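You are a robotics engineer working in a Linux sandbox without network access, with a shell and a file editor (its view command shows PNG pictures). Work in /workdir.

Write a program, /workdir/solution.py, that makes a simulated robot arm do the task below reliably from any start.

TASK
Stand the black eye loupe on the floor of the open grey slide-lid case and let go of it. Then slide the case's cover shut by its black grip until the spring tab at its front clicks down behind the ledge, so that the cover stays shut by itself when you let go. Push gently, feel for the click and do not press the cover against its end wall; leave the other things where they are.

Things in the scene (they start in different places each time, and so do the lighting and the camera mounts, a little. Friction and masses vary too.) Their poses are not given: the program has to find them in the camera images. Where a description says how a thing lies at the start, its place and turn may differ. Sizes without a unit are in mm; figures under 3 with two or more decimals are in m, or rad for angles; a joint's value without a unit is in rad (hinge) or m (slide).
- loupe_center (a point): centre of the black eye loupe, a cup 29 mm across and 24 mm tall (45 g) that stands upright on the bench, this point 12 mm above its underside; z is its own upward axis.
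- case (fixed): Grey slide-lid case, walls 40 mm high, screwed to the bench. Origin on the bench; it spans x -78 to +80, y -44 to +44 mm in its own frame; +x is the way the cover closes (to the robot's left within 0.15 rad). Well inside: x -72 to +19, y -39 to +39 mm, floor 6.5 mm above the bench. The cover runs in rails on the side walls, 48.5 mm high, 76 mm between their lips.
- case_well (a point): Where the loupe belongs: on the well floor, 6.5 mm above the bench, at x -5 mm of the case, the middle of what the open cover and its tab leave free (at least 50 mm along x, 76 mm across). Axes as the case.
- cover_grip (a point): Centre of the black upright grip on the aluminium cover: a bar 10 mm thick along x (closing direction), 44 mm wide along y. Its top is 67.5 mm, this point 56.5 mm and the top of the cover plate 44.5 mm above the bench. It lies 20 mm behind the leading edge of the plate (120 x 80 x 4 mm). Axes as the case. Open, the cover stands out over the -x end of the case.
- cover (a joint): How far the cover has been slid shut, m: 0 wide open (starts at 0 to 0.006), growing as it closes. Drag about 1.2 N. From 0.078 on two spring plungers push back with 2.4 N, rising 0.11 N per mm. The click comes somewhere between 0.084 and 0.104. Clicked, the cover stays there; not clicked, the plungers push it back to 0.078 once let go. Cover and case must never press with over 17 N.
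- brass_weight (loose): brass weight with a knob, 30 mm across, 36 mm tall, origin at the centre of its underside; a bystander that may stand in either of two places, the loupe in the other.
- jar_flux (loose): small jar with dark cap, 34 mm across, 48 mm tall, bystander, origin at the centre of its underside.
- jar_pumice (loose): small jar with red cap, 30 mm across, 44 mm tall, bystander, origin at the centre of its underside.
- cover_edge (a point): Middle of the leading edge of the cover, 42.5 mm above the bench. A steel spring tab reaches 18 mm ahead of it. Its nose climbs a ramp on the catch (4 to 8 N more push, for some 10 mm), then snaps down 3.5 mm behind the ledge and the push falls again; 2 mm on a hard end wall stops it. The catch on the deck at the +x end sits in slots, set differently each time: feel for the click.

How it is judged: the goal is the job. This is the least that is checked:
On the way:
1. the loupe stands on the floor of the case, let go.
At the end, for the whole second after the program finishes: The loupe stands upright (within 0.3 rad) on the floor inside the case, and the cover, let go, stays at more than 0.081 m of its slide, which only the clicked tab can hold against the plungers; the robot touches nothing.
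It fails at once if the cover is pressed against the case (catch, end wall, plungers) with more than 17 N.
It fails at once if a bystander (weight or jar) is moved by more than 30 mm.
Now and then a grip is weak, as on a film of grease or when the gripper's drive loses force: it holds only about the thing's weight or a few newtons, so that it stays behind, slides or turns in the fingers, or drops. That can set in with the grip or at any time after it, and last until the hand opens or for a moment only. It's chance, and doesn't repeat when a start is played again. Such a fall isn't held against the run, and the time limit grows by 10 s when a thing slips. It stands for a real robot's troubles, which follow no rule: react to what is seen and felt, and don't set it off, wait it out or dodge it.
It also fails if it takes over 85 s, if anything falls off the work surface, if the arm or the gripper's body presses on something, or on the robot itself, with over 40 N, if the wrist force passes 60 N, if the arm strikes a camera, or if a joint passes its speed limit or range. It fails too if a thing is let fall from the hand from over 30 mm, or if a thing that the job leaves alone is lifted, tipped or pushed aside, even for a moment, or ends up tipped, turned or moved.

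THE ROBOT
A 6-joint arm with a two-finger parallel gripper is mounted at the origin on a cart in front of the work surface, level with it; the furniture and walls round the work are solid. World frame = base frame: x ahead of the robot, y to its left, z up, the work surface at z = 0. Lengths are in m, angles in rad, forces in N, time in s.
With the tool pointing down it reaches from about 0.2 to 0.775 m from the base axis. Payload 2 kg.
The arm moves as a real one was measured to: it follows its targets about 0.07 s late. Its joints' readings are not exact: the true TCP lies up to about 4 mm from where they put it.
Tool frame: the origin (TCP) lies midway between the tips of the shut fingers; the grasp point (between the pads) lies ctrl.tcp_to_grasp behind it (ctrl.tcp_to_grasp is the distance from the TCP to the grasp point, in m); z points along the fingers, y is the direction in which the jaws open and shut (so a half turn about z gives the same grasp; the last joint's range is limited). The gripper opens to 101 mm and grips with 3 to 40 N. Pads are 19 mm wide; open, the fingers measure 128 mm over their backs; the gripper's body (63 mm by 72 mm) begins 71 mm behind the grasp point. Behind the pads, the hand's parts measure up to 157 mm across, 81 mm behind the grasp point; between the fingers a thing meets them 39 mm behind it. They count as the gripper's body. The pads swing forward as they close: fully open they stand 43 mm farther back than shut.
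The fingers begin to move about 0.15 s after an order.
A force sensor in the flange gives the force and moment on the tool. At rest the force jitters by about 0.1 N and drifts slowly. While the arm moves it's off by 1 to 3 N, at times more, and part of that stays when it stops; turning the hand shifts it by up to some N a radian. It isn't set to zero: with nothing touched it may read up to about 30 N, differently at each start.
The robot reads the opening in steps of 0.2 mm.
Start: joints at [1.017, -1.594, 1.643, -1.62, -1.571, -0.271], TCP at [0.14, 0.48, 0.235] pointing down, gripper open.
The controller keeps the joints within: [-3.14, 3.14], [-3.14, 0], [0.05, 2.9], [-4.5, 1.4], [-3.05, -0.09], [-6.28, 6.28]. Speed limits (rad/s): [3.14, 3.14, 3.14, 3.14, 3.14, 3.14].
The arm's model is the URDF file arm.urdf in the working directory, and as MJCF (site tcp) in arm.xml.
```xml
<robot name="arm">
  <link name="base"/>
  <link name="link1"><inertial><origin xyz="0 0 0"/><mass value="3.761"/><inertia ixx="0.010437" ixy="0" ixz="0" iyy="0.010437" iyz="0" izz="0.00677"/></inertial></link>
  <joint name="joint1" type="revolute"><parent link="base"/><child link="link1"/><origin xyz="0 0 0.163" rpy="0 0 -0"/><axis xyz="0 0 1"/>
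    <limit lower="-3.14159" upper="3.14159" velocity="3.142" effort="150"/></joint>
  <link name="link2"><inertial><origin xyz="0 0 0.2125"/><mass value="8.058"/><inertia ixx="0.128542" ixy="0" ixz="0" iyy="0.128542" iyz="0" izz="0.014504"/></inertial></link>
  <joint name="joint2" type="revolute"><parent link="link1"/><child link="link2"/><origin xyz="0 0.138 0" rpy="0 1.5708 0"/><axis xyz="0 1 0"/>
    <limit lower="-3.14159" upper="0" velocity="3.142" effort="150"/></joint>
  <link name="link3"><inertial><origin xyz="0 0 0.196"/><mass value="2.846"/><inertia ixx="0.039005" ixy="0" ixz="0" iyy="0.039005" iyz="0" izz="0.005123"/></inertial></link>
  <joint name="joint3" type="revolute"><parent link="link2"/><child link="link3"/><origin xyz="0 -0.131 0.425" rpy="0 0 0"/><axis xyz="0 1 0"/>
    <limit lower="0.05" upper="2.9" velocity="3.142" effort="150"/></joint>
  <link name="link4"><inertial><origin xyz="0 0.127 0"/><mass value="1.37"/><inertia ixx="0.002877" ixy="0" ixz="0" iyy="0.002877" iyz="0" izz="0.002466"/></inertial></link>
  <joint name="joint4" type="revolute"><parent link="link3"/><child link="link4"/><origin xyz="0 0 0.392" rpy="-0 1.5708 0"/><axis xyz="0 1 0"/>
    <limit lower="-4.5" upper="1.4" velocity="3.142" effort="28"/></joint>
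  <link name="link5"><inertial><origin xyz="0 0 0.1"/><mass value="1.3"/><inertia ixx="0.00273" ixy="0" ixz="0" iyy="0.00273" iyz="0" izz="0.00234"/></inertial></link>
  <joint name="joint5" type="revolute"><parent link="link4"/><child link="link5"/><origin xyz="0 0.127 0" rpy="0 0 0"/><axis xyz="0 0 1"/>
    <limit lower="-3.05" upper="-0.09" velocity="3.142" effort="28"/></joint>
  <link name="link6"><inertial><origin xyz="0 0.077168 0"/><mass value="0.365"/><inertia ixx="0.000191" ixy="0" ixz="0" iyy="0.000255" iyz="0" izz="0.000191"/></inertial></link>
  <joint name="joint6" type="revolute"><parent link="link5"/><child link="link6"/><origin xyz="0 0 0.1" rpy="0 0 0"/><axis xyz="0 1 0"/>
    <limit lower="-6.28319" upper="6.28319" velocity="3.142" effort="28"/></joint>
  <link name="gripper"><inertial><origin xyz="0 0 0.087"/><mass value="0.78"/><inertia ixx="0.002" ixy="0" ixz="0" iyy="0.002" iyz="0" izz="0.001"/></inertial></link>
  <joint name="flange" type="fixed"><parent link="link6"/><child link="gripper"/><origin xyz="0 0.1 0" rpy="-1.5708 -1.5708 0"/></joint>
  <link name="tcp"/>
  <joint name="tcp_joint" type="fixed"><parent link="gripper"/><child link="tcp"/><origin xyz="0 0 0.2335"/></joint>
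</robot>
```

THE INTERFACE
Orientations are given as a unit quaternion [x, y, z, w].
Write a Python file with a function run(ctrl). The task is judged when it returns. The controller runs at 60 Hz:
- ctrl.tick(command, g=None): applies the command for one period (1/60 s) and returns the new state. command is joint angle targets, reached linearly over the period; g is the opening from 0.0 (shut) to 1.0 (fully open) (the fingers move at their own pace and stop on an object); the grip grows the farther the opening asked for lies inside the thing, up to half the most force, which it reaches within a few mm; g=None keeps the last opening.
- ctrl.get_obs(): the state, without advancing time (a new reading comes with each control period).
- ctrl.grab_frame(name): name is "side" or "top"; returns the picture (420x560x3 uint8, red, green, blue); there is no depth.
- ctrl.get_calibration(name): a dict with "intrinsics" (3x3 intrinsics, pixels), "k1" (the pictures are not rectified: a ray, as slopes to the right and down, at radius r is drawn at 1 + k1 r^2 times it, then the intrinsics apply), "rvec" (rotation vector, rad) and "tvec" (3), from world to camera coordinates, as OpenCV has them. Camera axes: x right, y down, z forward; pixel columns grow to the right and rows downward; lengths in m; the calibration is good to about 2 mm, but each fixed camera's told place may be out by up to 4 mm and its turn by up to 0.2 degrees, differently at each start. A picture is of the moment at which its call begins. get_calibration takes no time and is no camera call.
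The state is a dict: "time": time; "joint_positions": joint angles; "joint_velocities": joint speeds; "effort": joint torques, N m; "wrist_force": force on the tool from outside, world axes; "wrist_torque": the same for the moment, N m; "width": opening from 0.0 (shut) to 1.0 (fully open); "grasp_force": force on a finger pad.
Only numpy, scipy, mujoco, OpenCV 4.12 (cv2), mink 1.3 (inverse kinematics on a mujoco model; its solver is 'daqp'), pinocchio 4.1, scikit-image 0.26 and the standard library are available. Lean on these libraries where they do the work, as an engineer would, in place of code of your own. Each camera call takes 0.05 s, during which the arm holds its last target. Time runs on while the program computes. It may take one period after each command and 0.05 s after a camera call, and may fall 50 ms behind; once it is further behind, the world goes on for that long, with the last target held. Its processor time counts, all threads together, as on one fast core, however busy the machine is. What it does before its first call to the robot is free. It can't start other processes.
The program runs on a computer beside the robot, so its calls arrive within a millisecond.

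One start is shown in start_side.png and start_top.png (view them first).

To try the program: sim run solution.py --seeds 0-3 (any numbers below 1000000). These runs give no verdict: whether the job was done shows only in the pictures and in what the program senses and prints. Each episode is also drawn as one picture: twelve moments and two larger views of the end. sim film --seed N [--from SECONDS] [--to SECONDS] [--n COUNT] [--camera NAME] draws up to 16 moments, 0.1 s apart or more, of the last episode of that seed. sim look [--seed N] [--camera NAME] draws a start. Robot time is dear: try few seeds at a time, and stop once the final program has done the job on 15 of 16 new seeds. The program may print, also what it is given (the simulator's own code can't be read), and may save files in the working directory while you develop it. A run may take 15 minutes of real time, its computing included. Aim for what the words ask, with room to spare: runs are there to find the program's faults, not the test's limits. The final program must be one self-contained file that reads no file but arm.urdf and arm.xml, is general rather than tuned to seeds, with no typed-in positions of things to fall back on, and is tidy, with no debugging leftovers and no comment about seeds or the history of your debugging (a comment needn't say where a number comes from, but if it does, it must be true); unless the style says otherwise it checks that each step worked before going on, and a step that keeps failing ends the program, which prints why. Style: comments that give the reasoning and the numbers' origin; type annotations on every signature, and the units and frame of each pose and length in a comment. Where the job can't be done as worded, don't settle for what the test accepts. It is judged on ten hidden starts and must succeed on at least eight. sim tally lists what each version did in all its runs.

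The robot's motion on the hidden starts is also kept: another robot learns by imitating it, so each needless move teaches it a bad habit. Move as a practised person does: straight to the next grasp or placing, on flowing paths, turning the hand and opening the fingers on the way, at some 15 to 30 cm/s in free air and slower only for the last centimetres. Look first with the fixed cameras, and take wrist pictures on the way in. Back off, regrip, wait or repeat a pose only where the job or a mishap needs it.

View /workdir/start_side.png

View /workdir/start_top.png

```bash
cd /workdir; ls -la; cat arm.xml; sim --help; nproc
```

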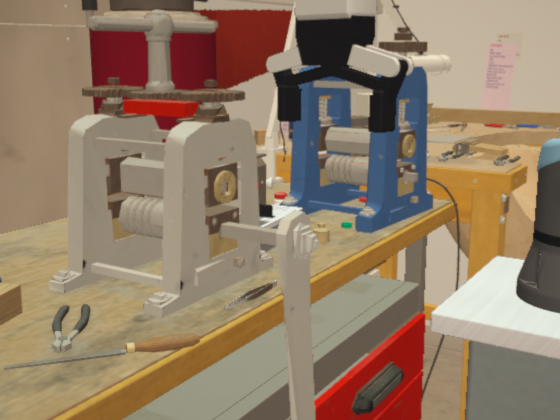

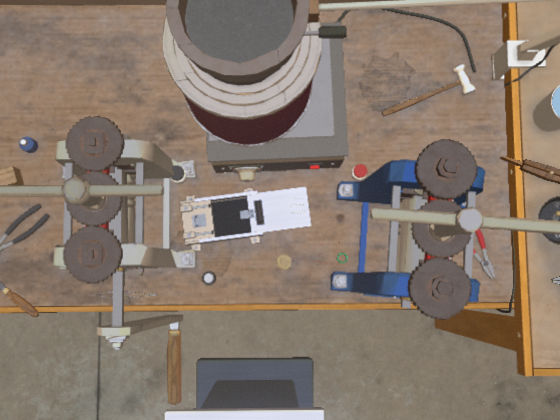

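```text
total 632
drwxr-xr-x  3 agent agent   4096 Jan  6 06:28 .
drwxr-xr-x 23 root  root    4096 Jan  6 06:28 ..
-rw-r--r--  1 agent agent   2854 Jan  1  1970 arm.urdf
-rw-r--r--  1 agent agent   1909 Jan  1  1970 arm.xml
drwxr-xr-x  2 agent agent   4096 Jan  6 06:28 pics
-rw-r--r--  1 agent agent 273153 Jan  1  1970 start_side.png
-rw-r--r--  1 agent agent 349478 Jan  1  1970 start_top.png
<mujoco model="arm">
  <compiler angle="radian" eulerseq="XYZ"/>
  <worldbody>
    <body name="link1" pos="0 0 0.163" euler="0 0 -0">
      <joint name="joint1" axis="0 0 1" range="-3.14159 3.14159" armature="2.91"/>
      <inertial pos="0 0 0" mass="3.761" fullinertia="0.010437 0.010437 0.00677 0 0 0"/>
      <body name="link2" pos="0 0.138 0" euler="0 1.5708 0">
        <joint name="joint2" axis="0 1 0" range="-3.14159 0" armature="2.91"/>
        <inertial pos="0 0 0.2125" mass="8.058" fullinertia="0.128542 0.128542 0.014504 0 0 0"/>
        <body name="link3" pos="0 -0.131 0.425" euler="0 0 0">
          <joint name="joint3" axis="0 1 0" range="0.05 2.9" armature="2.58"/>
          <inertial pos="0 0 0.196" mass="2.846" fullinertia="0.039005 0.039005 0.005123 0 0 0"/>
          <body name="link4" pos="0 0 0.392" euler="-0 1.5708 0">
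            <joint name="joint4" axis="0 1 0" range="-4.5 1.4" armature="0.302"/>
            <inertial pos="0 0.127 0" mass="1.37" fullinertia="0.002877 0.002877 0.002466 0 0 0"/>
            <body name="link5" pos="0 0.127 0" euler="0 0 0">
              <joint name="joint5" axis="0 0 1" range="-3.05 -0.09" armature="0.297"/>
              <inertial pos="0 0 0.1" mass="1.3" fullinertia="0.00273 0.00273 0.00234 0 0 0"/>
              <body name="link6" pos="0 0 0.1" euler="0 0 0">
                <joint name="joint6" axis="0 1 0" range="-6.28319 6.28319" armature="0.292"/>
                <inertial pos="0 0.077168 0" mass="0.365" fullinertia="0.000191 0.000255 0.000191 0 0 0"/>
                <body name="gripper" pos="0 0.1 0" euler="-1.5708 -1.5708 0">
                  <inertial pos="0 0 0.087" mass="0.78" diaginertia="0.002 0.002 0.001"/>
                  <site name="tcp" pos="0 0 0.2335"/>
                </body>
              </body>
            </body>
          </body>
        </body>
      </body>
    </body>
  </worldbody>
</mujoco>usage: sim [-h] {run,look,film,tally} ...

positional arguments:
  {run,look,film,tally}

options:
  -h, --help            show this help message and exit
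4
```

```bash
cd /workdir; sim run -h; sim look -h; sim film -h; ls pics
cat > probe.py <<'E'
import numpy as np, cv2, pickle, os, glob
def run(ctrl):
    d={n:(ctrl.grab_frame(n),ctrl.get_calibration(n)) for n in ('top','side')}
    d['obs']=ctrl.get_obs()
    os.makedirs('data',exist_ok=True)
    k=len(glob.glob('data/*.pkl'))
    pickle.dump(d,open(f'data/s{k:03d}.pkl','wb'))
    print(k,d['top'][1],d['side'][1],d['obs'],ctrl.tcp_to_grasp,[a for a in dir(ctrl) if a[0]!='_'])
E
time sim run probe.py --seeds 0-0
```

```text
usage: sim run [-h] [--seeds SEEDS] [--film] program

positional arguments:
  program

options:
  -h, --help     show this help message and exit
  --seeds SEEDS
  --film
usage: sim look [-h] [--seed SEED] [--camera CAMERA]

options:
  -h, --help       show this help message and exit
  --seed SEED
  --camera CAMERA
usage: sim film [-h] [--seed SEED] [--from START] [--to STOP] [--n N]
                [--camera CAMERA]

options:
  -h, --help       show this help message and exit
  --seed SEED
  --from START
  --to STOP
  --n N
  --camera CAMERA
seed 0: ran (1.4 s)
  peaks (forces smoothed over 0.04 s; joint_speed as a share of its limit): {'wrist_N': 0.02, 'joint_speed': 0.0}
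  printed:
    0 {'intrinsics': array([[678.67941157,   0.        , 273.9381073 ],
           [  0.        , 678.67941157, 210.87123972],
           [  0.        ,   0.        ,   1.        ]]), 'k1': 0.04910007756201412, 'rvec': array([ 2.18257396, -2.17347761,  0.09594089]), 'tvec': array([-0.04573861,  0.54410164,  1.33190416])} {'intrinsics': array([[721.19655609,   0.        , 267.72255595],
           [  0.        , 721.19655609, 203.30244347],
           [  0.        ,   0.        ,   1.        ]]), 'k1': 0.01585361054083571, 'rvec': array([ 0.58516138, -2.11411299,  1.71207671]), 'tvec': array([0.40744104, 0.12497667, 1.02006456])} {'time': 0.1, 'joint_positions': array([ 1.016712, -1.593888,  1.6434  , -1.6203  , -1.570788, -0.271296]), 'joint_velocities': array([-0.00274285, -0.00388582,  0.00187353,  0.00178469, -0.00224615,
           -0.00025445]), 'effort': array([ 5.98979464e-02, -2.12536662e+01, -2.25303188e+01, -2.43269690e+00,
           -6.87706899e-03,  4.26232868e-02]), 'wrist_force': array([ 2.42813528,  4.04928591, -6.90855082]), 'wrist_torque': array([ 0.11308994, -0.14171998, -0.04087112]), 'grasp_force': 0.0, 'width': 0.9994047619047619} 0.015 ['Unreachable', 'get_calibration', 'get_obs', 'grab_frame', 'tcp_to_grasp', 'tick']
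1 run

real	0m5.253s
user	0m0.018s
sys	0m0.009s
```

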